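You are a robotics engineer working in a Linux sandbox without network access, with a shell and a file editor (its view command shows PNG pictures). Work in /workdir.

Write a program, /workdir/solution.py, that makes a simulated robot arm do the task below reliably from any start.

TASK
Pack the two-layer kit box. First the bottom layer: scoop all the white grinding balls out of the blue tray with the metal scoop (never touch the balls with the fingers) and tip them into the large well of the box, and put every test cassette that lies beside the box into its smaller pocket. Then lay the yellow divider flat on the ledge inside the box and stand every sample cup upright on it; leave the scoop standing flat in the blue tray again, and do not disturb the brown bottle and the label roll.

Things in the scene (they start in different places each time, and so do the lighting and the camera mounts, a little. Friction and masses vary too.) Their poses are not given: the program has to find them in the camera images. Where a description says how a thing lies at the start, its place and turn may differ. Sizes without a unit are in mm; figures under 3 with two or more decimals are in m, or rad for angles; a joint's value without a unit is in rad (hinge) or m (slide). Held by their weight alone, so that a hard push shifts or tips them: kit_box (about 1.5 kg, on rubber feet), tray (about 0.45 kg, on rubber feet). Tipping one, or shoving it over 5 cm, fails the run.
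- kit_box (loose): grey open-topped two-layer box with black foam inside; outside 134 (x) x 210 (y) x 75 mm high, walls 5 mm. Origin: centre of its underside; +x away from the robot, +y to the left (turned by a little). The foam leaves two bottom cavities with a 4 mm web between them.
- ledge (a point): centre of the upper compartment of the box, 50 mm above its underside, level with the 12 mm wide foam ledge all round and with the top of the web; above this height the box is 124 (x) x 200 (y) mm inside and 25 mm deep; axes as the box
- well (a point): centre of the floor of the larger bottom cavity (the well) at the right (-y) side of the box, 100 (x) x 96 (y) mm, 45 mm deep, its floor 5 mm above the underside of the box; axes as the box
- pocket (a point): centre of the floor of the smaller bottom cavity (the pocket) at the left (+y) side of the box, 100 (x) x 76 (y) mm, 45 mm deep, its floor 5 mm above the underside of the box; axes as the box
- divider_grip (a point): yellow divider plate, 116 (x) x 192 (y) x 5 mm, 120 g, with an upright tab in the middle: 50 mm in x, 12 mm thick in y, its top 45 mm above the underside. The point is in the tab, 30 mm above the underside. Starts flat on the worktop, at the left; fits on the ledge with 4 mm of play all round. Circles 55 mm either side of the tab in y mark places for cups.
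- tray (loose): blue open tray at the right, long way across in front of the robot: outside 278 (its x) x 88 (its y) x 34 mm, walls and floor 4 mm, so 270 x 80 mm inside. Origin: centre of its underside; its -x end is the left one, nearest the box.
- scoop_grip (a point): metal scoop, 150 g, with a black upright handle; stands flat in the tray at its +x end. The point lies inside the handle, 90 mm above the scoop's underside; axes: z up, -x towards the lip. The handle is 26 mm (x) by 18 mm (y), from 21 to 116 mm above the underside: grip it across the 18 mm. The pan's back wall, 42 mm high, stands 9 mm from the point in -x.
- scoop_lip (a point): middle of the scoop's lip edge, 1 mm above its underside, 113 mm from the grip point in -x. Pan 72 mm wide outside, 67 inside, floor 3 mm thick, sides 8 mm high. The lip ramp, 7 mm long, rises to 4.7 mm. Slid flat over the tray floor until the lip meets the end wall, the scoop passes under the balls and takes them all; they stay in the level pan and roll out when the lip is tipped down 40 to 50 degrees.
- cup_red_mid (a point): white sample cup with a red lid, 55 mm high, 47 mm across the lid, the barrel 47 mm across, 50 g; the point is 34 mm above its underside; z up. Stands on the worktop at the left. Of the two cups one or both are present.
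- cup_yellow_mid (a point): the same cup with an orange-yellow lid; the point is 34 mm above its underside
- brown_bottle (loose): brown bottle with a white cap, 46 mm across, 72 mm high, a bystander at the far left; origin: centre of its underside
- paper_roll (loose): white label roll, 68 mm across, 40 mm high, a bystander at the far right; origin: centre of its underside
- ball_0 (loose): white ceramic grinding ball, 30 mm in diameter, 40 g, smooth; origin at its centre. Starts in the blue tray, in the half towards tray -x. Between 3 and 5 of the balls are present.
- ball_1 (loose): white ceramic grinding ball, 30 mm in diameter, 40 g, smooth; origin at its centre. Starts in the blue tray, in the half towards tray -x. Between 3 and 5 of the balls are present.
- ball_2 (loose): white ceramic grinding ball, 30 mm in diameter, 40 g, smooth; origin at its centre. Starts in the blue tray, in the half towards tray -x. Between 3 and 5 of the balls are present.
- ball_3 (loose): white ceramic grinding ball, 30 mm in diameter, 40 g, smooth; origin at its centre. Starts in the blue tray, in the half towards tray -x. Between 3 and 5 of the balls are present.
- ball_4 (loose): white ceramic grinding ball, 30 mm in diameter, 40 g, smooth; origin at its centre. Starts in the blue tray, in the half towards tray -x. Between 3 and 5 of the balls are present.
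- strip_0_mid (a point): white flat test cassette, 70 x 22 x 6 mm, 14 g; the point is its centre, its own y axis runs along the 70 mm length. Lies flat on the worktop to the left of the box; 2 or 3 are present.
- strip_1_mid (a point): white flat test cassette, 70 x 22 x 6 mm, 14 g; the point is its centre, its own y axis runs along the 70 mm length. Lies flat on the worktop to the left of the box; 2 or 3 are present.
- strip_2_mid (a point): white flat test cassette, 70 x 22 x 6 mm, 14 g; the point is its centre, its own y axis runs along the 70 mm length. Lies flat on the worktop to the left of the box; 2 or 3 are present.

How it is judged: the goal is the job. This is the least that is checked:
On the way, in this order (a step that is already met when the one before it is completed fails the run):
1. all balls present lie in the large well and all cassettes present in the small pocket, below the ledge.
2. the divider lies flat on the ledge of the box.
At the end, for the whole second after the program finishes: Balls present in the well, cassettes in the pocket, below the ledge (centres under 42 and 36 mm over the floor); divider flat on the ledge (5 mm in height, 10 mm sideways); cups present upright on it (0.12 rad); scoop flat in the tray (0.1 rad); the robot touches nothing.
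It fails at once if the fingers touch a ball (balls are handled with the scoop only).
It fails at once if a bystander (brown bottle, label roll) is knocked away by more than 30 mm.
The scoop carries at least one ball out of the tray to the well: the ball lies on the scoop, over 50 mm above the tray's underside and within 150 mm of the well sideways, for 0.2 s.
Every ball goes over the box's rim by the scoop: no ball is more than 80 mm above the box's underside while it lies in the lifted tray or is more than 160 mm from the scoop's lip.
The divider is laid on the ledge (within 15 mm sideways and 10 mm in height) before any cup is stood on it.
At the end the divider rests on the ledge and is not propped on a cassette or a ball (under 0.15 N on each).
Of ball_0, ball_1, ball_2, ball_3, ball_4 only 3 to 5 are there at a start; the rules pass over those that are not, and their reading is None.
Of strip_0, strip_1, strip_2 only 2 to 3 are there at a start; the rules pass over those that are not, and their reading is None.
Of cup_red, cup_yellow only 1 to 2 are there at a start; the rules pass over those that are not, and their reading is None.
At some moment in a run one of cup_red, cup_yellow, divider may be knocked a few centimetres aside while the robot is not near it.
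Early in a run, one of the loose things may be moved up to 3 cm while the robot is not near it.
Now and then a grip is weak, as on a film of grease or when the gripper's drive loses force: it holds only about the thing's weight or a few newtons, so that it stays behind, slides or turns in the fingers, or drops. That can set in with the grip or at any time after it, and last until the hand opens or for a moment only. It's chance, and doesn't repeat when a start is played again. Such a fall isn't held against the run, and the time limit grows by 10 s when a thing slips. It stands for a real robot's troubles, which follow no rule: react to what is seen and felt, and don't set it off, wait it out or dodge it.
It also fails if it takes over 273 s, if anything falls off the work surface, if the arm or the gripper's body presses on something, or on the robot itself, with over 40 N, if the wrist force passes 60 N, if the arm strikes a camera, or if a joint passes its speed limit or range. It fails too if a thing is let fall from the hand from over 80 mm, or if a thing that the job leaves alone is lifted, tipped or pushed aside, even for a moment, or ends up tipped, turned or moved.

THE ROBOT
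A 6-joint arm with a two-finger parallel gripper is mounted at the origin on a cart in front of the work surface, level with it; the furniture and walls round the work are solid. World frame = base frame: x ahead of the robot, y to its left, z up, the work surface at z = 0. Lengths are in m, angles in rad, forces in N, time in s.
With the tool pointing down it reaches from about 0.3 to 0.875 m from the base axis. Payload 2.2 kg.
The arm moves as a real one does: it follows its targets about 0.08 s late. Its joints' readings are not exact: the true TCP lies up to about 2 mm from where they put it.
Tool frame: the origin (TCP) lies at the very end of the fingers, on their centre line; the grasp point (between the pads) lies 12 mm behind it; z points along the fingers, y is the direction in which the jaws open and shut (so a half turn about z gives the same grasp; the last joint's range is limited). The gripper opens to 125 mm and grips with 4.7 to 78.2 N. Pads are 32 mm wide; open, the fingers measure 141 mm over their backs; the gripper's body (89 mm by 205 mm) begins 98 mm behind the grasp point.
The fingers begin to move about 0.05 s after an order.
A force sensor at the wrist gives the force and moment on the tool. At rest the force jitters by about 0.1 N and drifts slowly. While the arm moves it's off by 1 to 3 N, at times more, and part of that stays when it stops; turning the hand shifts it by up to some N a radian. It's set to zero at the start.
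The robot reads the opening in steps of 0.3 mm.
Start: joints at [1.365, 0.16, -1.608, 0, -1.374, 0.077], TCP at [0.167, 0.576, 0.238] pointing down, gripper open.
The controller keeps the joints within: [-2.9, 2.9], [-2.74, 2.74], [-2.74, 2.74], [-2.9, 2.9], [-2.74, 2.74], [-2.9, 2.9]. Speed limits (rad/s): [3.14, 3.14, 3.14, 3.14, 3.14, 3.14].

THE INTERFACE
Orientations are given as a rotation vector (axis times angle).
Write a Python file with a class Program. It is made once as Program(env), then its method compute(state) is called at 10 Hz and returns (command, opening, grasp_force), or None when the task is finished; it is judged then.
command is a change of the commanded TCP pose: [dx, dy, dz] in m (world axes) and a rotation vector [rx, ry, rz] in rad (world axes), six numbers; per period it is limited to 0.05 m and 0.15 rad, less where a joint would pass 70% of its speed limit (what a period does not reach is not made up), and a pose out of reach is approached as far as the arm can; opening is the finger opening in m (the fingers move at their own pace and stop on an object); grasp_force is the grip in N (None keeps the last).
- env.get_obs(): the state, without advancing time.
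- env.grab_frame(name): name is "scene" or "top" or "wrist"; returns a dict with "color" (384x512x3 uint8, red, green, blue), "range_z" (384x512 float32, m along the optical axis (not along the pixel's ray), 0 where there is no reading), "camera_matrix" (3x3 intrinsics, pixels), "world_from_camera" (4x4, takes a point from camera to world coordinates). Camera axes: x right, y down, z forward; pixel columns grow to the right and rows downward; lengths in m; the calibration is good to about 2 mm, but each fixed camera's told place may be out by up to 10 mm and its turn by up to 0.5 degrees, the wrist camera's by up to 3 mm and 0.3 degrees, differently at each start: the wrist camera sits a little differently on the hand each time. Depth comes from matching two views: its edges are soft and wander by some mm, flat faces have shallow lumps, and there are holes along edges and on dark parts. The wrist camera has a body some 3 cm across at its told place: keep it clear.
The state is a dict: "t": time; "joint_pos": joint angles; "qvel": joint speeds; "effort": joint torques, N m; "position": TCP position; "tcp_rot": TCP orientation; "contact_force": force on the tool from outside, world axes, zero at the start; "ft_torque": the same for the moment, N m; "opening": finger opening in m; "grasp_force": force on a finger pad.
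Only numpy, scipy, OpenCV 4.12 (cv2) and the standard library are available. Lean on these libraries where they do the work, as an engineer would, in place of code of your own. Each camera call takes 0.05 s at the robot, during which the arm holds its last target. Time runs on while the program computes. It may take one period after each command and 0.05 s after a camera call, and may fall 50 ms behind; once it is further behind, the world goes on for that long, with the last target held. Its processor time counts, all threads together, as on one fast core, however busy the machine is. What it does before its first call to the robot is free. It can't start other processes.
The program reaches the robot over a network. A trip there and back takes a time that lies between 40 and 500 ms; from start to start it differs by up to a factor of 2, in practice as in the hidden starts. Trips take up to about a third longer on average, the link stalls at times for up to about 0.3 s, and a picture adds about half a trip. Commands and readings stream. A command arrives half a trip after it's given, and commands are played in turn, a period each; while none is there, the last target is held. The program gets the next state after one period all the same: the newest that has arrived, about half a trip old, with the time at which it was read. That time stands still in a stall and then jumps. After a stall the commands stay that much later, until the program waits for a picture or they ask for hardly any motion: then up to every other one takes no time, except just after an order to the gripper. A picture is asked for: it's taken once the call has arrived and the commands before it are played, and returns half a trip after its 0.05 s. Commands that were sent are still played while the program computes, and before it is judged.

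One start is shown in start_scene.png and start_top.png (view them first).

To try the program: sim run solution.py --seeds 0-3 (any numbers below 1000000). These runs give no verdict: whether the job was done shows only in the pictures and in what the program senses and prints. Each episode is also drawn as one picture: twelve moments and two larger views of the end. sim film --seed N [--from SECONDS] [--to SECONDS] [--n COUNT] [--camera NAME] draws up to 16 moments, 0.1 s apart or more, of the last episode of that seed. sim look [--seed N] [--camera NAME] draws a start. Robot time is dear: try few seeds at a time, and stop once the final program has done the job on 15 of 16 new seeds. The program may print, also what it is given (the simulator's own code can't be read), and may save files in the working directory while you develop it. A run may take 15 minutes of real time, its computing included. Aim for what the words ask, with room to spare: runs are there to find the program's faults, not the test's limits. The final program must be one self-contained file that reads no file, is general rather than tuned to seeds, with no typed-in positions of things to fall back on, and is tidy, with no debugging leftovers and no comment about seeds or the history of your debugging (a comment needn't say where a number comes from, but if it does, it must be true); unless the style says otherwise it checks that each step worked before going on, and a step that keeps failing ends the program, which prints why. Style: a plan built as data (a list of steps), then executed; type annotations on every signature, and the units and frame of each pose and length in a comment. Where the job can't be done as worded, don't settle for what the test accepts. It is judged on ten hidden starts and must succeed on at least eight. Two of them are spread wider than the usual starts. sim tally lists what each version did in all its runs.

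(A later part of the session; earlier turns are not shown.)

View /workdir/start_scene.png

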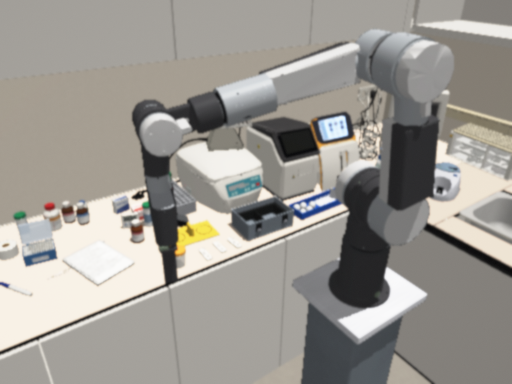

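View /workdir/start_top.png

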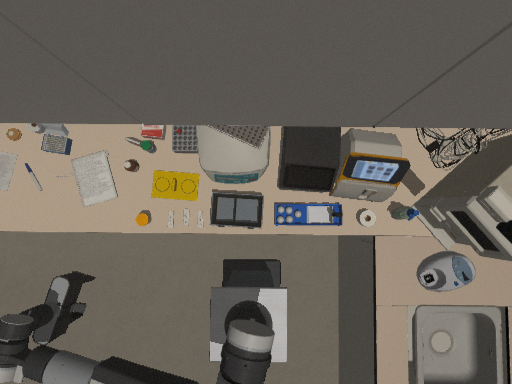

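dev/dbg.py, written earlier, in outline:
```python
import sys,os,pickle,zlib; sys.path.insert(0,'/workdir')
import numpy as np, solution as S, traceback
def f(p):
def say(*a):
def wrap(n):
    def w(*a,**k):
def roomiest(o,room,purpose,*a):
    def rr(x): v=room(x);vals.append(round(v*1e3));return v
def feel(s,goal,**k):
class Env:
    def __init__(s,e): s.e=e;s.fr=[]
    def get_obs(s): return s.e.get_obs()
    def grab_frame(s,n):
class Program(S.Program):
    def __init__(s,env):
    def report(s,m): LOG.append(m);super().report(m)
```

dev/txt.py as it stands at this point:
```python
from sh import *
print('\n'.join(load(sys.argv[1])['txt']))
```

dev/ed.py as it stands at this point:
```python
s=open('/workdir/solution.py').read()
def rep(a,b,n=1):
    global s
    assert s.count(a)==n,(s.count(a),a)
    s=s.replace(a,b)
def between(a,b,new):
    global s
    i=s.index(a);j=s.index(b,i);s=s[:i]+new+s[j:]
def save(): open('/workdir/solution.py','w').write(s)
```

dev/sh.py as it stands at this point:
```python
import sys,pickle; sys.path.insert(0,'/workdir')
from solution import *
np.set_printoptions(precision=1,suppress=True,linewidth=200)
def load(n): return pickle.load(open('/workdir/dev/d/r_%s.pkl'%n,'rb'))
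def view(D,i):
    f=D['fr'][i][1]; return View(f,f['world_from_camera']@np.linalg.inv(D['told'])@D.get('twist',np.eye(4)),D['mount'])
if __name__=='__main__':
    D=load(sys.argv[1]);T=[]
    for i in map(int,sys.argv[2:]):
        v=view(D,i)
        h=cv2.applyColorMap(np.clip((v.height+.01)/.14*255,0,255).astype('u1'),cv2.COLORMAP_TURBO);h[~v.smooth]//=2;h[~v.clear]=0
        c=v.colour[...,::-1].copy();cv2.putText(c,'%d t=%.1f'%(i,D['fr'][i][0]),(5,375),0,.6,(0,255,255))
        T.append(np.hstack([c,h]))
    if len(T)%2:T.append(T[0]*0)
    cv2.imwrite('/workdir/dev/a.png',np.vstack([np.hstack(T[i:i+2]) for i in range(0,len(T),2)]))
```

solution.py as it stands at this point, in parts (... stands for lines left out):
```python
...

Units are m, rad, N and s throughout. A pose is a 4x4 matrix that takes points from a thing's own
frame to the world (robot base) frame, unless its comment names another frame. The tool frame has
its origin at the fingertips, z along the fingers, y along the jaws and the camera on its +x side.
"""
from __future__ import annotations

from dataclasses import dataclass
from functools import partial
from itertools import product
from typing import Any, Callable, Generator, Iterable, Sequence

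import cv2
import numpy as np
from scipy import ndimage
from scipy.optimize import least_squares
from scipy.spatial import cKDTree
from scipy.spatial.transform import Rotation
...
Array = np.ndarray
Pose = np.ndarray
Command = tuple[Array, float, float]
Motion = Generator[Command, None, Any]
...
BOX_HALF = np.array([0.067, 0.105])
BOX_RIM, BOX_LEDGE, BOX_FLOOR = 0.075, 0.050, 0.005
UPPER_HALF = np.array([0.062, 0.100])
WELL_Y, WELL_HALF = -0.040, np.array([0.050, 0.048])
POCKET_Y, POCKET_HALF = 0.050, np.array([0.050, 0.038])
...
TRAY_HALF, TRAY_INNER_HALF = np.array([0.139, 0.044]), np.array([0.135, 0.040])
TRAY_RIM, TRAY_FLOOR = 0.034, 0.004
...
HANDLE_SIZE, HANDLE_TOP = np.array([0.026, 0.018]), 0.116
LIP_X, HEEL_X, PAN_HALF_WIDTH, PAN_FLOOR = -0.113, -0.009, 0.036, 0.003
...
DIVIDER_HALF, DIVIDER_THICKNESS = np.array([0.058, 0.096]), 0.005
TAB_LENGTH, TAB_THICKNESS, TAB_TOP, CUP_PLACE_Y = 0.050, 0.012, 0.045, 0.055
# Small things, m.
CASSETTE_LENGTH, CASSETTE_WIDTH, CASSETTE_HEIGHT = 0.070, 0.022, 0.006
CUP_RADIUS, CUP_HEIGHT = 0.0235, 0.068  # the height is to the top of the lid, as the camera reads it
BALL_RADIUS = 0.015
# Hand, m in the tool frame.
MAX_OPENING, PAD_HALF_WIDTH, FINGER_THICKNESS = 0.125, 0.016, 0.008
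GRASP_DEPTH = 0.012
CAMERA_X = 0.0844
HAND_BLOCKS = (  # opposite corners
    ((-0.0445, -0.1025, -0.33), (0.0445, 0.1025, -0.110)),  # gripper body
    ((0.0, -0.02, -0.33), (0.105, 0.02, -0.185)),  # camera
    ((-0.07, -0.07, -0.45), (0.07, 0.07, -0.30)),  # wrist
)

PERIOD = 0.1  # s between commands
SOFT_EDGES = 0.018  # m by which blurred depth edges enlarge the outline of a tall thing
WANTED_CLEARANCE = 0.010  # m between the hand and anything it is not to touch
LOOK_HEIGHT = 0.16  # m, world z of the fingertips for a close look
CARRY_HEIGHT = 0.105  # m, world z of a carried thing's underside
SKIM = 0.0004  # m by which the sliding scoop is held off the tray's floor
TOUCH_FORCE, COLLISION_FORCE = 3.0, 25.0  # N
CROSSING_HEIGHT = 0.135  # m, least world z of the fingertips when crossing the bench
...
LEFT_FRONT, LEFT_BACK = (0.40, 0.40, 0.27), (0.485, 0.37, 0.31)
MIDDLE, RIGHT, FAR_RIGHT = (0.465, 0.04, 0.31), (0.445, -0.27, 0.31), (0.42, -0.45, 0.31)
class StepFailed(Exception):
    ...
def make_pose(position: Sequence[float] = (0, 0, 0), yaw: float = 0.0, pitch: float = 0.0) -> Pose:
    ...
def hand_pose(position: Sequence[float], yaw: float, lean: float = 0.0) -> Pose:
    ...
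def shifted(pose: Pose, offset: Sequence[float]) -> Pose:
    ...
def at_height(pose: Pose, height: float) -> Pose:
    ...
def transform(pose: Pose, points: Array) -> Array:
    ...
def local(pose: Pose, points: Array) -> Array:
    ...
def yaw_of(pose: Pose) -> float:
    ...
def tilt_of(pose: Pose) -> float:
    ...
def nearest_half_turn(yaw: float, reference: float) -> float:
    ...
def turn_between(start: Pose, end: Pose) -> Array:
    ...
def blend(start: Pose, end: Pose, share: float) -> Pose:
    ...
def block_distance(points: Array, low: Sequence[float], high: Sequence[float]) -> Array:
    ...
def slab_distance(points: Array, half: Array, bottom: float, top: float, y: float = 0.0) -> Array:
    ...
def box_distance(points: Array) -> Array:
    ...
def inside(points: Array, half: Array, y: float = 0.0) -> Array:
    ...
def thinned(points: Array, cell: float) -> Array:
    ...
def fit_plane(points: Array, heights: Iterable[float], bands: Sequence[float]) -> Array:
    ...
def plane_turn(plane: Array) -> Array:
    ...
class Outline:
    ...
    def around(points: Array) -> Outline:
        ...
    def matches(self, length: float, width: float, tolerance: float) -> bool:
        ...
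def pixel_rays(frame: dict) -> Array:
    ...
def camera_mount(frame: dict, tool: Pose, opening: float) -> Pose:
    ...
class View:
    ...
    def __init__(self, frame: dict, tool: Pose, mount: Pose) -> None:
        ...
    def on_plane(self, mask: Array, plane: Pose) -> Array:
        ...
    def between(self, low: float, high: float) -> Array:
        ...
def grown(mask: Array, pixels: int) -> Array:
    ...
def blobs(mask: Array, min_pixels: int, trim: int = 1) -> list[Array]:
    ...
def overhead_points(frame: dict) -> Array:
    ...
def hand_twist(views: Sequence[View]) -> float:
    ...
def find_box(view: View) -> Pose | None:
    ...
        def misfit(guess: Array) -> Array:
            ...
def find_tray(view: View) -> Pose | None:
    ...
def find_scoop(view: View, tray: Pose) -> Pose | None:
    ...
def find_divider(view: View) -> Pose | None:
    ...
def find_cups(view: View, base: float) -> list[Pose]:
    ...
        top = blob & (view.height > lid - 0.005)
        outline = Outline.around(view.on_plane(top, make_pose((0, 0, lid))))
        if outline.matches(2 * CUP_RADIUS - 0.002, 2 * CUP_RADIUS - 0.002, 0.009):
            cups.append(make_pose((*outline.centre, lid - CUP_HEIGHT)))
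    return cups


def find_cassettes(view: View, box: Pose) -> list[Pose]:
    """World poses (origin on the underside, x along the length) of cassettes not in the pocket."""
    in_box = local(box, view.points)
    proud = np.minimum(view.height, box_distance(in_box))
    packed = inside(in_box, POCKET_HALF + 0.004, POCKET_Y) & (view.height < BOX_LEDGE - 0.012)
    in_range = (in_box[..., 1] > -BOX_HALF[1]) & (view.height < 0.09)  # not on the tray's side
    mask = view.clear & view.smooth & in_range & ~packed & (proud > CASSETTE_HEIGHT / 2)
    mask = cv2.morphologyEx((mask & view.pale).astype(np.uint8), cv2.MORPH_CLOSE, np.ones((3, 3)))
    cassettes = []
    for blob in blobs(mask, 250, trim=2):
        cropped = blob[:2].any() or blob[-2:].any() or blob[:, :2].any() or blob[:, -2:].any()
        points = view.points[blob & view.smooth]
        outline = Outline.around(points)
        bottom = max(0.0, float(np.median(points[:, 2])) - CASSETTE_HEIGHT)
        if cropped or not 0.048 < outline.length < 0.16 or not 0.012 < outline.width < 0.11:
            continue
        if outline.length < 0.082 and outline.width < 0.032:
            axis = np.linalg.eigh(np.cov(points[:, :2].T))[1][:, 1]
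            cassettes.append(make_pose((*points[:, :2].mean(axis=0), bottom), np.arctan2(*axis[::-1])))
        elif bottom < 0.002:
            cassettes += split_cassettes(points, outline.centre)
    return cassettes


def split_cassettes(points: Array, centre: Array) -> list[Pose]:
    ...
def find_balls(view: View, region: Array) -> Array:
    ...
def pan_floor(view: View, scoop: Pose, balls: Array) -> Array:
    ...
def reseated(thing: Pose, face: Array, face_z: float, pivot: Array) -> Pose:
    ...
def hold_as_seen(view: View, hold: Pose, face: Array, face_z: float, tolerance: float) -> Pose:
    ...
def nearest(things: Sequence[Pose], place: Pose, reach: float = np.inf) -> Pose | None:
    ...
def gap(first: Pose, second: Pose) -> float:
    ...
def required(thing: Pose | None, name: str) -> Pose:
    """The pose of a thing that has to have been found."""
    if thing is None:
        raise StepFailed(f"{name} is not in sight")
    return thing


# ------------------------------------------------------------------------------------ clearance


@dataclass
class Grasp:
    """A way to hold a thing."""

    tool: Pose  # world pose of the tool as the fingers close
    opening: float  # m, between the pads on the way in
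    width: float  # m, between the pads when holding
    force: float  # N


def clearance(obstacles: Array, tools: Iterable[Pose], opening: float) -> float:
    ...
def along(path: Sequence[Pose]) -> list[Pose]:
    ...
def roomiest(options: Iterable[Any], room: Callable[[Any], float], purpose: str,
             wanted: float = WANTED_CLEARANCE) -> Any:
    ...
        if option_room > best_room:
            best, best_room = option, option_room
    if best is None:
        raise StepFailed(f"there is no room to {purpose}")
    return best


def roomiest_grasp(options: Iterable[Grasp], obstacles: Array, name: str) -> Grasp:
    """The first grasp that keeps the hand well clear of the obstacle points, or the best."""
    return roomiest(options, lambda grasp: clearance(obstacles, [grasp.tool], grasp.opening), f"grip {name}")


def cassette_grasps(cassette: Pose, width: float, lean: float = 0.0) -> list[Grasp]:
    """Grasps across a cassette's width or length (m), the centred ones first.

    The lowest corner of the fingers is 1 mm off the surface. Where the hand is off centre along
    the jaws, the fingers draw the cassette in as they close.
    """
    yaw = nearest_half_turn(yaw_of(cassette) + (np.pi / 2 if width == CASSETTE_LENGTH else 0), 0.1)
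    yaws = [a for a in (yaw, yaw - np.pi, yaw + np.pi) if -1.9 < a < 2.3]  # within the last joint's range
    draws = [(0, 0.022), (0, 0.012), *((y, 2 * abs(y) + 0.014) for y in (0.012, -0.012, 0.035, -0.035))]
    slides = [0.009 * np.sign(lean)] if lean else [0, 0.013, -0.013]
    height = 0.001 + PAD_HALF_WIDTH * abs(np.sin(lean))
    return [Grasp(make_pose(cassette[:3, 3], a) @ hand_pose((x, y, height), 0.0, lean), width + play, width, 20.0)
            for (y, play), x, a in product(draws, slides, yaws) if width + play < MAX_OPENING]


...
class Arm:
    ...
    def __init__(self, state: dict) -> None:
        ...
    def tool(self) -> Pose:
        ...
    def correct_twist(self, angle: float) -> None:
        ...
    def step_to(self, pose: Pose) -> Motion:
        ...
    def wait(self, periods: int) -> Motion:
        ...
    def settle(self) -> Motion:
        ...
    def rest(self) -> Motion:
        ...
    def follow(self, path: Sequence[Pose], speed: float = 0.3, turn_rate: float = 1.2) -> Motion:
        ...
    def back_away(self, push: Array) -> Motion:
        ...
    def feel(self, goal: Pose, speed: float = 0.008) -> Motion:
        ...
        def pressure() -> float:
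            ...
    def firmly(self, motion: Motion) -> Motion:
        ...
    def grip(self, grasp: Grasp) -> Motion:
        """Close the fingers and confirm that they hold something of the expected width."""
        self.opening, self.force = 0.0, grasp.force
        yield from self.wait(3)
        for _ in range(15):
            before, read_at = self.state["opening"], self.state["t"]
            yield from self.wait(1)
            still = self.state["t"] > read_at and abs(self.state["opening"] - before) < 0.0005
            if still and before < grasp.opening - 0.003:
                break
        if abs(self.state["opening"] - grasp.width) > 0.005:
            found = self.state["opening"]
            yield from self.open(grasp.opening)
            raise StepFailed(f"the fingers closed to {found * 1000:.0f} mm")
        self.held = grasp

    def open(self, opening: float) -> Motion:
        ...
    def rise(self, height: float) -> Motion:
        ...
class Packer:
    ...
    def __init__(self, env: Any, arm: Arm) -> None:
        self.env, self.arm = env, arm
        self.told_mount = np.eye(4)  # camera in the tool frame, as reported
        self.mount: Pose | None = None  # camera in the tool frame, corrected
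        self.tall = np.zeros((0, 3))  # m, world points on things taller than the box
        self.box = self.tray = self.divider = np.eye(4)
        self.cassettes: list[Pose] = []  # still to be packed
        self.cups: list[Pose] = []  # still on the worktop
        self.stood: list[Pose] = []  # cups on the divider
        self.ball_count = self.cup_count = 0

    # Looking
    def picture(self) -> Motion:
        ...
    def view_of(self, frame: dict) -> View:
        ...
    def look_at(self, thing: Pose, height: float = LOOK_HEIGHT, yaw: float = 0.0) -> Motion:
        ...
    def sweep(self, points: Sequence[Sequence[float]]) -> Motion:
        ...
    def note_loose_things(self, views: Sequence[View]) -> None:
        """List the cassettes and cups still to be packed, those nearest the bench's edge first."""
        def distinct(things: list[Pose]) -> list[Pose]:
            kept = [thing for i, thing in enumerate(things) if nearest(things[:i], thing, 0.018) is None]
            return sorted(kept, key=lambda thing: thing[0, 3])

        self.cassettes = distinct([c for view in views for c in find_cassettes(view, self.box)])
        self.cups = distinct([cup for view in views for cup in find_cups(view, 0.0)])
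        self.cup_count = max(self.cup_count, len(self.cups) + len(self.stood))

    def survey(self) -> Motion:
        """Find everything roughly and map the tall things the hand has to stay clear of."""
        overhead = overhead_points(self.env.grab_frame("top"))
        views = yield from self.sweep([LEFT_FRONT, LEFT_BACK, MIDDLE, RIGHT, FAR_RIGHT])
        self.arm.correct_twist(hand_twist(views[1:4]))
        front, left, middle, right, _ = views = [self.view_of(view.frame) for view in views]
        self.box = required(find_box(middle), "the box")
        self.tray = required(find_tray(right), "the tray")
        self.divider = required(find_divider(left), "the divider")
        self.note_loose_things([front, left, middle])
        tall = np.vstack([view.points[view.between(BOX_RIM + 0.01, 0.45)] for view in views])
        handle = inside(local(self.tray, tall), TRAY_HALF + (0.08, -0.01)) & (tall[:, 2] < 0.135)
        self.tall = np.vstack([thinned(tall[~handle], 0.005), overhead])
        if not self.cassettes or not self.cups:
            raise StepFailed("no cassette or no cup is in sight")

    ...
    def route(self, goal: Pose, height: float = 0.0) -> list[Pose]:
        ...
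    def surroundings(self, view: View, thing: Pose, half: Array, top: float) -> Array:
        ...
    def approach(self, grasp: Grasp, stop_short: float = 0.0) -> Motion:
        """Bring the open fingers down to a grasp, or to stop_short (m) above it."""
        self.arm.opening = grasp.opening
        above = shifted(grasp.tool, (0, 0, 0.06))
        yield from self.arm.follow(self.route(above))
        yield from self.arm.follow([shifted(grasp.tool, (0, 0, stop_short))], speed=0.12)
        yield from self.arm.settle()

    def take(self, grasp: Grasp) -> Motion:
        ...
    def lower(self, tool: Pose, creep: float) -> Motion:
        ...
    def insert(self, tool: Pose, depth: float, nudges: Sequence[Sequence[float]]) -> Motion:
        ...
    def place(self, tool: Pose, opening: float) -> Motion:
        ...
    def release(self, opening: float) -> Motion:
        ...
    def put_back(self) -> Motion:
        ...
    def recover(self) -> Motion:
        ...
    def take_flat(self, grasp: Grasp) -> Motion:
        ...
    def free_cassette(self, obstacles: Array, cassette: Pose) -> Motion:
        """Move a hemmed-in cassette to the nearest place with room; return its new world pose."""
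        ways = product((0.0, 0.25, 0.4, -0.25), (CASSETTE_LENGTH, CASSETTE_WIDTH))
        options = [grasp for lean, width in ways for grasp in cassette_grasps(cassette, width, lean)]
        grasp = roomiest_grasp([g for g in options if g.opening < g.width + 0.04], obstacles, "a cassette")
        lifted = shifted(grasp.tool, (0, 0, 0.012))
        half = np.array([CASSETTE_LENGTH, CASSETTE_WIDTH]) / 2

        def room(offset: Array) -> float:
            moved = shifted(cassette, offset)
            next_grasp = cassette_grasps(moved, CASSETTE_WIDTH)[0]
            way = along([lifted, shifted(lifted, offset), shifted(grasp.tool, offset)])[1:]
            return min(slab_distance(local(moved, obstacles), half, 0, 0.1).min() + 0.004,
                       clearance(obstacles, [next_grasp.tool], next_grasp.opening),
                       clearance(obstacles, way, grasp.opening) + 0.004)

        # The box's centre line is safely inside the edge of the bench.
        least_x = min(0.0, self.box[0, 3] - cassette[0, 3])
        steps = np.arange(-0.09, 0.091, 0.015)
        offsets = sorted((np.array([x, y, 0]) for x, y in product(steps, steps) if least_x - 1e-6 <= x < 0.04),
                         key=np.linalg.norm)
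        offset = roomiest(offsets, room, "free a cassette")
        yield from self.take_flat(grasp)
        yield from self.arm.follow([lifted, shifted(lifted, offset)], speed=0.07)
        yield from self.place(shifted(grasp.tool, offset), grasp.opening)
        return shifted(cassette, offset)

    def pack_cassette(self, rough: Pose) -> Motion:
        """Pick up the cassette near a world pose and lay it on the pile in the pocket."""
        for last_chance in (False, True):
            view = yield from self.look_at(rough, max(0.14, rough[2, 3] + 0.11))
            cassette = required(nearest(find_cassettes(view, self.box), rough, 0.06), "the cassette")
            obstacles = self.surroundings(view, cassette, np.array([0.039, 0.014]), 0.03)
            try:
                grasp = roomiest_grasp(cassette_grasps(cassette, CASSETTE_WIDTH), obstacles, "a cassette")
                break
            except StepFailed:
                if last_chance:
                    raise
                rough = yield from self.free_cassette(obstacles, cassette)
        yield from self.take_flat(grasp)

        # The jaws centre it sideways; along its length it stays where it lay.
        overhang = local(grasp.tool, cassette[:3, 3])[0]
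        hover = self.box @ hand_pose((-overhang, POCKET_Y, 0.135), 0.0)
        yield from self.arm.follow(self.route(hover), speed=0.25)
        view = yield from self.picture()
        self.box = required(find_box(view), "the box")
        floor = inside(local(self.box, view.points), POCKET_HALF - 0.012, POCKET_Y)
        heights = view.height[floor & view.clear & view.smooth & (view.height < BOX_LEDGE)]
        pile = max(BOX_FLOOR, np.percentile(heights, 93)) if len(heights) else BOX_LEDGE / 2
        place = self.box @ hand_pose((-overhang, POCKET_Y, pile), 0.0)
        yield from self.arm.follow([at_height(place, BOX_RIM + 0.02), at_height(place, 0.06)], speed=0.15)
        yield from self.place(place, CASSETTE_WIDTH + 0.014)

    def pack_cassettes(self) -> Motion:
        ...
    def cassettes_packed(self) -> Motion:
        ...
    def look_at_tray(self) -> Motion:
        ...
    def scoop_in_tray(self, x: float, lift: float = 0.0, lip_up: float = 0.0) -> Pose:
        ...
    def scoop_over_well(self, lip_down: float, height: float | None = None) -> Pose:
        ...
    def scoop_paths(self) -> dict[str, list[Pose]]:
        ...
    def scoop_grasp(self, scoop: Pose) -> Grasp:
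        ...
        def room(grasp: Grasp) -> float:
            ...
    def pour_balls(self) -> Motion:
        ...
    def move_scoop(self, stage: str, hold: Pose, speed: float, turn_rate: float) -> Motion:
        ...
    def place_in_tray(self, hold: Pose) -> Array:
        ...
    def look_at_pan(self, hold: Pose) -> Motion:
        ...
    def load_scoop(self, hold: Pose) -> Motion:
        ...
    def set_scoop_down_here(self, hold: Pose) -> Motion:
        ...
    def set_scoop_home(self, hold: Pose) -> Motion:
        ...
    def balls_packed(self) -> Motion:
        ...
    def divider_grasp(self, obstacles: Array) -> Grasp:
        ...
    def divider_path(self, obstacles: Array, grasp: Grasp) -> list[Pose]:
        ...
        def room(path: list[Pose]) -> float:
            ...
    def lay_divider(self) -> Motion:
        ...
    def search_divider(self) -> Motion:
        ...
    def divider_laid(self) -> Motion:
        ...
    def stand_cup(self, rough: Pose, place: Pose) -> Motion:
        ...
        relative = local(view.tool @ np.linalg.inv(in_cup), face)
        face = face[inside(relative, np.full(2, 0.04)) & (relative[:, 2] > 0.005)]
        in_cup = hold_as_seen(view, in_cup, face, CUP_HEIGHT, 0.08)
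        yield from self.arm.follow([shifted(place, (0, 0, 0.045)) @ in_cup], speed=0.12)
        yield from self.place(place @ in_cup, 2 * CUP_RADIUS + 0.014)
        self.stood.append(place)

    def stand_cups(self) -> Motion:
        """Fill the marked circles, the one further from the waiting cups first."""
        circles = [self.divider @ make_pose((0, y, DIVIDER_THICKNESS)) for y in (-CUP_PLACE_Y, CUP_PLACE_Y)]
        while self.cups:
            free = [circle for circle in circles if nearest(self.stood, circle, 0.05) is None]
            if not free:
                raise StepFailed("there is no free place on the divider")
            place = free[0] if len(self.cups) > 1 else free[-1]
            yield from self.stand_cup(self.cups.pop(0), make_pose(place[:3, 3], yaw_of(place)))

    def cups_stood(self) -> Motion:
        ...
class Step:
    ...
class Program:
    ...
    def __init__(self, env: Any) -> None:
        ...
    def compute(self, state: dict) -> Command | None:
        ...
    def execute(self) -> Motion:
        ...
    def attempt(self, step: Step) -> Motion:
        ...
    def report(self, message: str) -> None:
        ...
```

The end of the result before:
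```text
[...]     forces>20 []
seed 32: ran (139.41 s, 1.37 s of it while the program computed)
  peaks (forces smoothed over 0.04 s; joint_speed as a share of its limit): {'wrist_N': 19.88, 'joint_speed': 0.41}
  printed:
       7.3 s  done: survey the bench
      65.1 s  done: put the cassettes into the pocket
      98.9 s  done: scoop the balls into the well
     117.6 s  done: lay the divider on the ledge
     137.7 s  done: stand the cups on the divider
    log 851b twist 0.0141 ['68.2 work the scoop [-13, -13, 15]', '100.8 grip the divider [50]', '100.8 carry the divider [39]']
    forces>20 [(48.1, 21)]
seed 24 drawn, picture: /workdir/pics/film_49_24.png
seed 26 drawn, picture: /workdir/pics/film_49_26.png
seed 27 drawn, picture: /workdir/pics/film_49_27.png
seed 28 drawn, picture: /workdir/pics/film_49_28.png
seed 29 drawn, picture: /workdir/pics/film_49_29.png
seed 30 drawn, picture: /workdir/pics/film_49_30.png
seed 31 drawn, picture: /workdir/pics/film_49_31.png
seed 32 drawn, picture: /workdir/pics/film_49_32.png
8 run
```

```bash
cd /workdir; cat > dev/inj.py <<'E'
import sys; sys.path.insert(0,'/workdir/dev')
import dbg, numpy as np, json
class Program(dbg.Program):
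    def __init__(s,env):
        super().__init__(env); s.rng=np.random.default_rng()
        s.todo={round(w,3):int(s.rng.integers(a,b+1)) for w,a,b in json.load(open('/workdir/dev/inject.json'))}; s.open=0
    def compute(s,st):
        r=super().compute(st)
        if r is None: return r
        h=s.arm.held
        if h and round(h.width,3) in s.todo and s.arm.target[2,3]>h.tool[2,3]+.07:
            w=round(h.width,3); s.todo[w]-=1
            if s.todo[w]<0:
                del s.todo[w]; s.open=4; s.w=w; print('DROP',w,round(st['t'],1),(s.arm.target[:3,3]*1e3).round())
        if s.open:
            s.open-=1; return r[0],s.w+.006,r[2]
        return r
E
echo '[[0.022,3,14],[0.012,2,20],[0.047,3,24]]' > dev/inject.json; sim run dev/inj.py --seeds 26-29
```

```text
seed 26: ran (175.24 s, 2.25 s of it while the program computed)
  peaks (forces smoothed over 0.04 s; joint_speed as a share of its limit): {'wrist_N': 16.59, 'joint_speed': 0.43}
  printed:
       7.0 s  done: survey the bench
    DROP 0.022 18.8 [428. 381. 135.]
      20.1 s  put the cassettes into the pocket: it slipped out of the fingers
      24.4 s  put the cassettes into the pocket: a cassette still lies outside the pocket
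      77.7 s  done: put the cassettes into the pocket
      88.6 s  scoop the balls into the well: the grip has gone weak
      89.6 s  scoop the balls into the well: there are still balls in the tray
      98.4 s  scoop the balls into the well: the grip has gone weak
      99.3 s  scoop the balls into the well: there are still balls in the tray
     130.7 s  done: scoop the balls into the well
    DROP 0.012 137.6 [541. 293. 115.]
     139.1 s  lay the divider on the ledge: it slipped out of the fingers
     140.7 s  lay the divider on the ledge: the divider in the box is not in sight
     160.6 s  done: lay the divider on the ledge
    DROP 0.047 167.9 [479.  84. 133.]
     168.7 s  stand the cups on the divider: it slipped out of the fingers
     173.4 s  done: stand the cups on the divider
    log 3ac3 twist 0.016 ['80.7 work the scoop [-20, -16, 9, 38]', '91.2 work the scoop [-20, -16, 9, 38]', '100.9 work the scoop [-20, -16, 9, 38]', '132.3 grip the divider [50]', '132.3 carry the divider [2, 21]', '142.4 grip the divider [29]', '142.4 carry the divider [20]']
    forces>20 []
    weak force 14 [19.0, 137.8, 168.1]
seed 27: stopped at 43.29 s: the force at the wrist passed 60 N (43.29 s, 1.0 s of it while the program computed)
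  peaks (forces smoothed over 0.04 s; joint_speed as a share of its limit): {'wrist_N': 63.3, 'joint_speed': 0.44}
  printed:
       7.1 s  done: survey the bench
    DROP 0.022 19.1 [440. 194. 135.]
      20.4 s  put the cassettes into the pocket: it slipped out of the fingers
      25.4 s  put the cassettes into the pocket: a cassette still lies outside the pocket
seed 28: ran (162.99 s, 2.4 s of it while the program computed)
  peaks (forces smoothed over 0.04 s; joint_speed as a share of its limit): {'wrist_N': 16.78, 'joint_speed': 0.43}
  printed:
       7.0 s  done: survey the bench
    DROP 0.022 18.6 [473. 141. 135.]
      20.7 s  put the cassettes into the pocket: it slipped out of the fingers
      25.0 s  put the cassettes into the pocket: a cassette still lies outside the pocket
      46.6 s  done: put the cassettes into the pocket
      79.6 s  done: scoop the balls into the well
      87.2 s  lay the divider on the ledge: the grip has gone weak
      88.8 s  lay the divider on the ledge: the divider in the box is not in sight
    DROP 0.012 95.2 [571. 327. 119.]
      96.7 s  lay the divider on the ledge: it slipped out of the fingers
      98.1 s  lay the divider on the ledge: the divider in the box is not in sight
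     116.2 s  done: lay the divider on the ledge
    DROP 0.047 122.3 [460. 100. 135.]
     123.6 s  stand the cups on the divider: it slipped out of the fingers
     128.3 s  stand the cups on the divider: 0 of 2 cups stand on the divider
     147.2 s  stand the cups on the divider: 1 of 2 cups stand on the divider
     151.8 s  stand the cups on the divider: 1 of 2 cups stand on the divider
     156.5 s  stand the cups on the divider: 1 of 2 cups stand on the divider
     161.2 s  stand the cups on the divider: 1 of 2 cups stand on the divider
     161.2 s  giving up: could not stand the cups on the divider in 5 tries
    log fc0e twist 0.0149 ['49.8 work the scoop [-22, -19, 7, 36]', '81.2 grip the divider [27]', '81.2 carry the divider [28]', '90.4 grip the divider [27]', '90.4 carry the divider [27]', '99.8 grip the divider [36]', '99.8 carry the divider [29]']
    forces>20 []
    weak force 14 [18.8, 95.4, 122.5]
seed 29: ran (158.77 s, 1.68 s of it while the program computed)
  peaks (forces smoothed over 0.04 s; joint_speed as a share of its limit): {'wrist_N': 20.22, 'joint_speed': 0.51}
  printed:
       7.1 s  done: survey the bench
    DROP 0.022 18.4 [445. 117. 135.]
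      19.7 s  put the cassettes into the pocket: it slipped out of the fingers
      24.6 s  put the cassettes into the pocket: a cassette still lies outside the pocket
      62.8 s  done: put the cassettes into the pocket
      96.1 s  done: scoop the balls into the well
    DROP 0.012 102.9 [552. 339. 119.]
     104.4 s  lay the divider on the ledge: it slipped out of the fingers
     106.0 s  lay the divider on the ledge: the divider in the box is not in sight
     124.9 s  done: lay the divider on the ledge
    DROP 0.047 131.7 [460. 244. 135.]
     133.1 s  stand the cups on the divider: it slipped out of the fingers
     137.9 s  stand the cups on the divider: 0 of 1 cups stand on the divider
     157.0 s  done: stand the cups on the divider
    log b1fd twist 0.0236 ['65.8 work the scoop [4, 4, 28]', '98.1 grip the divider [50]', '98.1 carry the divider [22]', '108.1 grip the divider [50]', '108.1 carry the divider [10]']
    forces>20 [(15.2, 21), (149.1, 21), (149.1, 21), (149.1, 21)]
    weak force 15 [18.6, 103.1, 131.9]
seed 26 drawn, picture: /workdir/pics/film_53_26.png
seed 27 drawn, picture: /workdir/pics/film_53_27.png
seed 28 drawn, picture: /workdir/pics/film_53_28.png
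seed 29 drawn, picture: /workdir/pics/film_53_29.png
4 run
```

```bash
cd /workdir; sim film --seed 27 --from 32 --to 43.2 --n 16 --camera wrist; python3 dev/txt.py fc0e | grep -E ' pic|cups' | tail -42 | head -24
```

View /workdir/pics/part_5_27.png

View /workdir/pics/film_53_28.png

```text
picture: /workdir/pics/part_5_27.png
128.3 pic 32
128.3 find_cups [] 
128.3 find_cups [] 
128.3 find_cups ['(446.6 501.2 0.6 y0.0 t0.0)'] 
128.3 find_cups ['(446.8 500.0 0.7 y0.0 t0.0)'] 
stand the cups on the divider: 0 of 2 cups stand on the divider
130.8 pic 33
130.8 find_cups ['(445.3 503.6 0.8 y0.0 t0.0)'] 
136.5 pic 34
144.2 pic 35
145.2 pic 36
147.2 pic 37
147.2 find_cups ['(473.8 144.3 56.3 y0.0 t0.0)'] 
147.2 find_cups [] 
147.2 find_cups [] 
147.2 find_cups [] 
stand the cups on the divider: 1 of 2 cups stand on the divider
148.9 pic 38
149.9 pic 39
151.8 pic 40
151.8 find_cups ['(474.5 144.0 56.4 y0.0 t0.0)'] 
151.8 find_cups [] 
151.8 find_cups [] 
151.8 find_cups []
```

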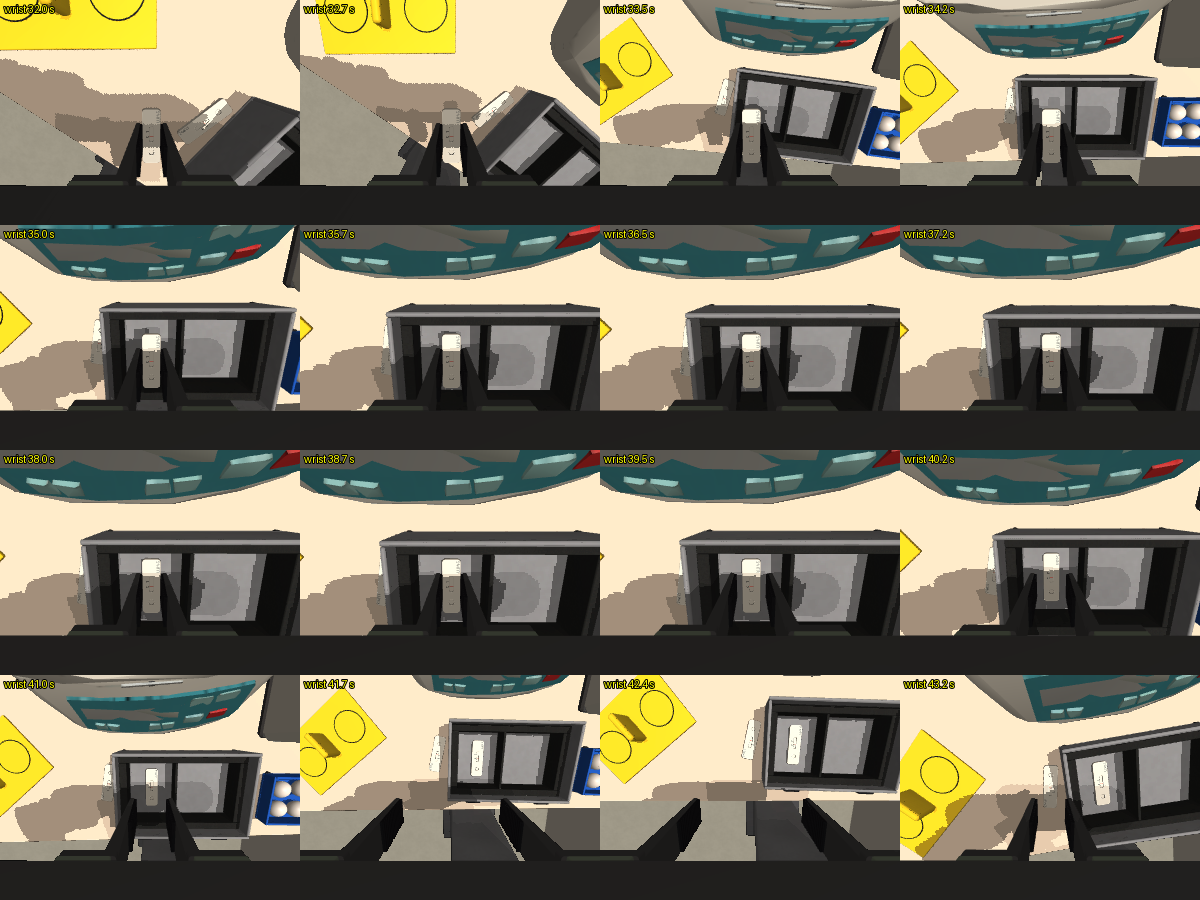

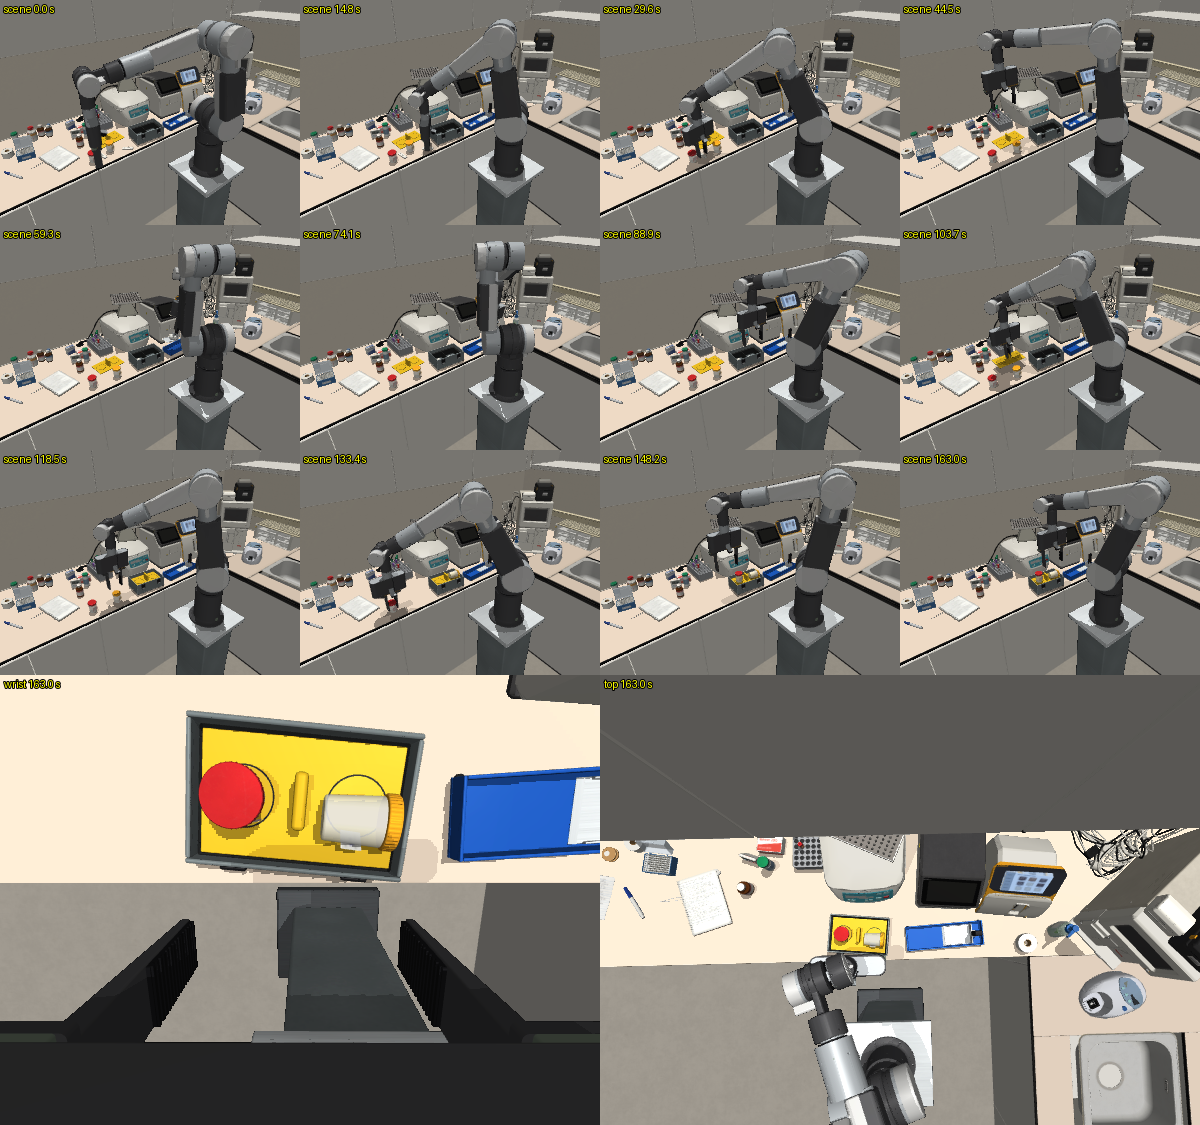

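```bash
cd /workdir/dev; python3 - <<'E'
from ed import *
rep("from dataclasses import dataclass","from dataclasses import dataclass, replace")
rep("    force: float  # N\n","    force: float  # N\n    room: float = WANTED_CLEARANCE  # m, clearance of the hand on the way in\n")
between("def roomiest_grasp","def cassette_grasps",'''def roomiest_grasp(options: Iterable[Grasp], obstacles: Array, name: str) -> Grasp:
    """The first grasp that keeps the hand well clear of the obstacle points, or the best."""
    measured = (replace(grasp, room=clearance(obstacles, [grasp.tool], grasp.opening)) for grasp in options)
    return roomiest(measured, lambda grasp: grasp.room, f"grip {name}")


''')
between("        above = shifted(grasp.tool, (0, 0, 0.06))","    def take(",'''        above = at_height(grasp.tool, max(grasp.tool[2, 3] + 0.06, BOX_RIM + 0.025))
        goal = shifted(grasp.tool, (0, 0, stop_short))
        yield from self.arm.follow(self.route(above), speed=0.25)
        yield from self.arm.settle()
        if grasp.room >= WANTED_CLEARANCE:
            yield from self.arm.follow([goal], speed=0.1)
        elif (yield from self.arm.feel(goal, speed=0.015)):
            raise StepFailed("the hand was stopped on its way in")
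        yield from self.arm.settle()

''')
between("        for last_chance in","        yield from self.take_flat(grasp)\n\n        # The jaws",'''        for may_move in (True, False):
            view = yield from self.look_at(rough, max(0.14, rough[2, 3] + 0.11))
            cassette = required(nearest(find_cassettes(view, self.box), rough, 0.06), "the cassette")
            obstacles = self.surroundings(view, cassette, np.array([0.039, 0.014]), 0.03)
            options = cassette_grasps(cassette, CASSETTE_WIDTH)
            if not may_move or any(clearance(obstacles, [g.tool], g.opening) > 0.005 for g in options):
                break
            rough = yield from self.free_cassette(obstacles, cassette)
        grasp = roomiest_grasp(options, obstacles, "a cassette")
''')
rep("def find_cassettes(",'''def find_fallen_cups(view: View, box: Pose) -> list[Pose]:
    """World poses (origin at the centre, x towards the lid) of cups lying on the bench or divider."""
    in_box = local(box, view.points)
    on_divider = inside(in_box, BOX_HALF + 0.008)
    height = view.height - on_divider * (BOX_LEDGE + DIVIDER_THICKNESS)
    tab = inside(in_box, np.array([TAB_LENGTH, TAB_THICKNESS]) / 2 + 0.005)
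    level = view.clear & ~tab & (in_box[..., 1] > -BOX_HALF[1] - 0.008) & (height > 0.03) & (height < 0.062)
    cups = []
    for barrel in blobs(level & view.pale & view.smooth, 300, trim=2):
        lid = level & (view.red | view.yellow) & grown(barrel, 12)
        if lid.sum() < 60 or not Outline.around(view.points[barrel]).matches(0.05, 0.036, 0.015):
            continue
        middle = view.points[barrel].mean(axis=0)
        axis = view.points[lid].mean(axis=0) - middle
        centre = (*middle[:2], np.percentile(view.height[barrel], 85) - CUP_RADIUS)
        cups.append(make_pose(centre, np.arctan2(axis[1], axis[0])) @ make_pose((0.006, 0, 0)))
    return cups


def find_cassettes(''')
rep('''        self.stood: list[Pose] = []  # cups on the divider
''','''        self.stood: list[Pose] = []  # cups on the divider
        self.fallen: list[Pose] = []  # cups on their sides
        self.cup_spots: list[Pose] = []  # where the cups first stood
''')
rep('''        self.note_loose_things([front, left, middle])
''','''        self.note_loose_things([front, left, middle])
        self.cup_spots = list(self.cups)
''')
rep('''        self.cup_count = max(''','''        self.fallen = distinct([cup for view in views for cup in find_fallen_cups(view, self.box)])
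        self.cup_count = max(''')
rep('''    def stand_cups(self)''','''    def right_cup(self, rough: Pose) -> Motion:
        """Stand the fallen cup near a world pose upright where a cup first stood.

        The hand leans towards the lid to take it and the other way to set it down.
        """
        vacant = [spot for spot in self.cup_spots if nearest(self.cups, spot, 0.06) is None]
        spot = make_pose((*required(nearest(vacant, rough), "a place for the fallen cup")[:2, 3], CUP_HEIGHT / 2))
        view = yield from self.look_at(spot)
        bench = thinned(view.points[view.between(0.012, 0.1)], 0.004)
        view = yield from self.look_at(rough, LOOK_HEIGHT + rough[2, 3] - CUP_RADIUS)
        cup = required(nearest(find_fallen_cups(view, self.box), rough, 0.06), "the fallen cup")
        half = np.array([CUP_HEIGHT / 2, CUP_RADIUS]) + 0.006
        obstacles = self.surroundings(view, shifted(cup, (0, 0, -CUP_RADIUS)), half, 2 * CUP_RADIUS + 0.015)
        bench = np.vstack([self.tall, bench[~inside(local(cup, bench), half + 0.01)]])

        def leaning(centre: Pose, yaw: float, lean: float) -> Pose:
            return hand_pose(centre[:3, 3], yaw, lean) @ make_pose((0, 0, 0.006))

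        def in_reach(tool: Pose) -> bool:
            return np.linalg.norm(transform(tool, np.array([0.0, 0.0, -WRIST_BACK]))[:2]) > 0.28

        ways = [(yaw, -side * lean, side * (np.pi / 2 - lean))
                for lean, side, turns in product((0.78, 0.6), (1, -1), (-1, 0, 1))
                if -1.9 < (yaw := yaw_of(cup) + (side < 0) * np.pi + 2 * np.pi * turns) < 2.3]
        pairs = [(leaning(cup, yaw, lean), leaning(spot, final_yaw, final_lean))
                 for (yaw, lean, final_lean), final_yaw in product(ways, (0.4, 0.0, 1.0, 1.57, -1.2))]
        opening = 2 * CUP_RADIUS + 0.016

        def room(pair: tuple[Pose, Pose]) -> float:
            return min(clearance(obstacles, pair[:1], opening), clearance(bench, pair[1:], opening))

        pair = roomiest((p for p in pairs if all(map(in_reach, p))), room, "right the fallen cup")
        grasp, upright = Grasp(pair[0], opening, 2 * CUP_RADIUS, 30.0, room(pair)), pair[1]
        yield from self.approach(grasp)
        yield from self.take(grasp)
        yield from self.arm.rise(0.18)
        for tool in (grasp.tool, upright):
            yield from self.arm.follow(self.route(hand_pose((*tool[:2, 3], 0.18), yaw_of(tool))), speed=0.15)
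        yield from self.arm.follow([at_height(upright, 0.13)], speed=0.1, turn_rate=0.7)
        yield from self.lower(shifted(upright, (0, 0, -0.005)), 0.025)
        yield from self.release(opening)
        self.cups.append(at_height(spot, 0.0))

    def stand_cups(self)''')
rep('''        while self.cups:
''','''        while self.fallen:
            yield from self.right_cup(self.fallen.pop(0))
        while self.cups:
''')
rep("CAMERA_X = 0.0844\n","CAMERA_X, WRIST_BACK = 0.0844, 0.37\n")
rep("if abs(self.state[\"opening\"] - grasp.width) > 0.005:","if abs(self.state[\"opening\"] - grasp.width) > 0.0055:")
save()
E
cat > t9.py <<'E'
from sh import *
import glob,os,dbg
D=load('fc0e');v=view(D,32);b=find_box(v)
for i in (30,31,32,37,40):print(i,dbg.f(find_fallen_cups(view(D,i),b)))
n=0
for fn in sorted(glob.glob('d/r_*'),key=os.path.getmtime)[-20:]:
    D=pickle.load(open(fn,'rb'))
    bs=[l for l in D['txt'] if 'find_box (' in l][-1].split('(')[1].split();b=make_pose((float(bs[0])/1e3,float(bs[1])/1e3,0),np.radians(float(bs[3][1:])))
    for i in list(range(3))+list(range(len(D['fr'])-3,len(D['fr']))):
        r=find_fallen_cups(view(D,i),b)
        if r:print(fn,i,dbg.f(r))
E
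python3 t9.py; cd ..; echo '[[0.022,7,9],[0.012,20,28],[0.047,9,13]]' > dev/inject.json; sim run dev/inj.py --seeds 27-30
```

```text
30 []
31 []
32 ['(453.7 35.1 77.9 y-96.2 t0.0)']
37 ['(453.8 35.1 77.9 y-97.0 t0.0)']
40 ['(453.9 35.4 77.9 y-96.2 t0.0)']
d/r_fc0e.pkl 46 ['(453.6 35.0 77.9 y-97.0 t0.0)']
seed 27: ran (173.71 s, 2.35 s of it while the program computed)
  peaks (forces smoothed over 0.04 s; joint_speed as a share of its limit): {'wrist_N': 19.59, 'joint_speed': 0.44}
  printed:
       7.1 s  done: survey the bench
    DROP 0.022 19.9 [433. 212. 135.]
      21.1 s  put the cassettes into the pocket: it slipped out of the fingers
      26.1 s  put the cassettes into the pocket: a cassette still lies outside the pocket
      63.3 s  done: put the cassettes into the pocket
      96.9 s  done: scoop the balls into the well
    DROP 0.012 105.3 [485. 225. 119.]
     107.0 s  lay the divider on the ledge: it slipped out of the fingers
     108.1 s  lay the divider on the ledge: the divider in the box is not in sight
     126.8 s  done: lay the divider on the ledge
    DROP 0.047 134.3 [475. 337. 135.]
     135.6 s  stand the cups on the divider: it slipped out of the fingers
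     140.1 s  stand the cups on the divider: 0 of 1 cups stand on the divider
     148.6 s  stand the cups on the divider: the grip has gone weak
     152.7 s  stand the cups on the divider: 0 of 1 cups stand on the divider
     171.9 s  done: stand the cups on the divider
    log d828 twist 0.0167 ['66.3 work the scoop [-13, -13, 15]', '98.7 grip the divider [50]', '98.7 carry the divider [29]', '109.9 grip the divider [49]', '109.9 carry the divider [1, -2, 21]']
    forces>20 [(123.6, 21)]
    weak force 27 [20.1, 105.7, 134.5, 145.3]
seed 28: stopped at 184.42 s: the program stopped with an error, or used up its computing time (184.42 s, 2.31 s of it while the program computed)
  peaks (forces smoothed over 0.04 s; joint_speed as a share of its limit): {'wrist_N': 13.16, 'joint_speed': 0.7}
  printed:
    Traceback (most recent call last):
      File "/workdir/dev/inj.py", line 8, in compute
        r=super().compute(st)
      File "/workdir/dev/dbg.py", line 53, in compute
        pickle.dump(dict(fr=s.env.fr,log=s.log,txt=LOG,mount=s.packer.mount,told=s.packer.told_mount,twist=s.arm.twist,tall=s.packer.tall),open('/workdir/dev/d/r_%s.pkl'%n,'wb'))
        ~~~~~~~~~~~^^^^^^^^^^^^^^^^^^^^^^^^^^^^^^^^^^^^^^^^^^^^^^^^^^^^^^^^^^^^^^^^^^^^^^^^^^^^^^^^^^^^^^^^^^^^^^^^^^^^^^^^^^^^^^^^^^^^^^^^^^^^^^^^^^^^^^^^^^^^^^^^^^^^^^^^^^^^^^^
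    OSError: [Errno 27] File too large
       7.0 s  done: survey the bench
    DROP 0.022 18.8 [462. 170. 135.]
      20.1 s  put the cassettes into the pocket: it slipped out of the fingers
      24.3 s  put the cassettes into the pocket: a cassette still lies outside the pocket
      46.4 s  done: put the cassettes into the pocket
      59.6 s  scoop the balls into the well: the grip has gone weak
      60.4 s  scoop the balls into the well: there are still balls in the tray
      89.6 s  done: scoop the balls into the well
    DROP 0.012 98.9 [470.  91. 114.]
     100.8 s  lay the divider on the ledge: it slipped out of the fingers
     101.7 s  done: lay the divider on the ledge
    DROP 0.047 107.9 [453. 187. 135.]
     109.3 s  stand the cups on the divider: it slipped out of the fingers
     114.3 s  stand the cups on the divider: 0 of 2 cups stand on the divider
     124.7 s  stand the cups on the divider: the hand was stopped on its way in
     132.7 s  stand the cups on the divider: 0 of 2 cups stand on the divider
     143.0 s  stand the cups on the divider: the hand was stopped on its way in
     150.9 s  stand the cups on the divider: 0 of 2 cups stand on the divider
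     162.9 s  stand the cups on the divider: the hand was stopped on its way in
     168.3 s  stand the cups on the divider: 0 of 2 cups stand on the divider
     179.1 s  stand the cups on the divider: the hand was stopped on its way in
     184.2 s  stand the cups on the divider: 0 of 2 cups stand on the divider
     184.2 s  giving up: could not stand the cups on the divider in 5 tries
    log 1591 twist 0.0149 ['49.5 work the scoop [-20, -19, 8, 37]', '61.8 work the scoop [-19, -18, 10, 39]', '91.2 grip the divider [27]', '91.2 carry the divider [28]']
    forces>20 []
    weak force 16 [19.0, 98.0, 99.1, 108.2]
seed 29: ran (253.79 s, 1.68 s of it while the program computed)
  peaks (forces smoothed over 0.04 s; joint_speed as a share of its limit): {'wrist_N': 15.89, 'joint_speed': 0.51}
  printed:
       7.1 s  done: survey the bench
    DROP 0.022 19.2 [452.  99. 135.]
      20.5 s  put the cassettes into the pocket: it slipped out of the fingers
      25.6 s  put the cassettes into the pocket: a cassette still lies outside the pocket
      53.8 s  put the cassettes into the pocket: it was stopped before it was down
      59.1 s  put the cassettes into the pocket: a cassette still lies outside the pocket
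      83.6 s  done: put the cassettes into the pocket
     118.4 s  done: scoop the balls into the well
    DROP 0.012 128.1 [468.  10. 119.]
     129.9 s  lay the divider on the ledge: it slipped out of the fingers
     130.8 s  lay the divider on the ledge: the divider does not lie flat on the ledge
     168.0 s  lay the divider on the ledge: it keeps catching on the rim
     169.0 s  lay the divider on the ledge: the divider does not lie flat on the ledge
     209.4 s  lay the divider on the ledge: it keeps catching on the rim
     210.4 s  lay the divider on the ledge: the divider does not lie flat on the ledge
     251.3 s  lay the divider on the ledge: it keeps catching on the rim
     252.2 s  lay the divider on the ledge: the divider does not lie flat on the ledge
     252.2 s  giving up: could not lay the divider on the ledge in 4 tries
    log deb0 twist 0.0236 ['86.8 work the scoop [4, 4, 28]', '120.4 grip the divider [50]', '120.4 carry the divider [22]', '131.7 grip the divider [41]', '170.0 grip the divider [50]', '211.4 grip the divider [50]']
    forces>20 [(15.9, 21)]
    weak force 9 [19.4, 128.4]
seed 30: ran (185.0 s, 2.69 s of it while the program computed)
  peaks (forces smoothed over 0.04 s; joint_speed as a share of its limit): {'wrist_N': 20.45, 'joint_speed': 0.54}
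  printed:
       7.2 s  done: survey the bench
    DROP 0.022 19.6 [448. 175. 135.]
      20.9 s  put the cassettes into the pocket: it slipped out of the fingers
      25.5 s  put the cassettes into the pocket: a cassette still lies outside the pocket
      76.7 s  done: put the cassettes into the pocket
     110.7 s  done: scoop the balls into the well
    DROP 0.012 119.3 [461.  64. 119.]
     121.1 s  lay the divider on the ledge: it slipped out of the fingers
     122.0 s  lay the divider on the ledge: the divider does not lie flat on the ledge
     137.4 s  done: lay the divider on the ledge
    DROP 0.047 144.3 [465. 233. 135.]
     145.6 s  stand the cups on the divider: it slipped out of the fingers
     150.1 s  stand the cups on the divider: 0 of 2 cups stand on the divider
     183.2 s  done: stand the cups on the divider
    log 48e6 twist 0.0188 ['79.6 work the scoop [-22, -19, 5, 35]', '112.5 grip the divider [15]', '112.5 carry the divider [15]', '123.0 grip the divider [50]']
    forces>20 [(33.2, 21)]
    weak force 14 [19.8, 119.6, 144.5]
seed 27 drawn, picture: /workdir/pics/film_57_27.png
seed 28 drawn, picture: /workdir/pics/film_57_28.png
seed 29 drawn, picture: /workdir/pics/film_57_29.png
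seed 30 drawn, picture: /workdir/pics/film_57_30.png
4 run
```

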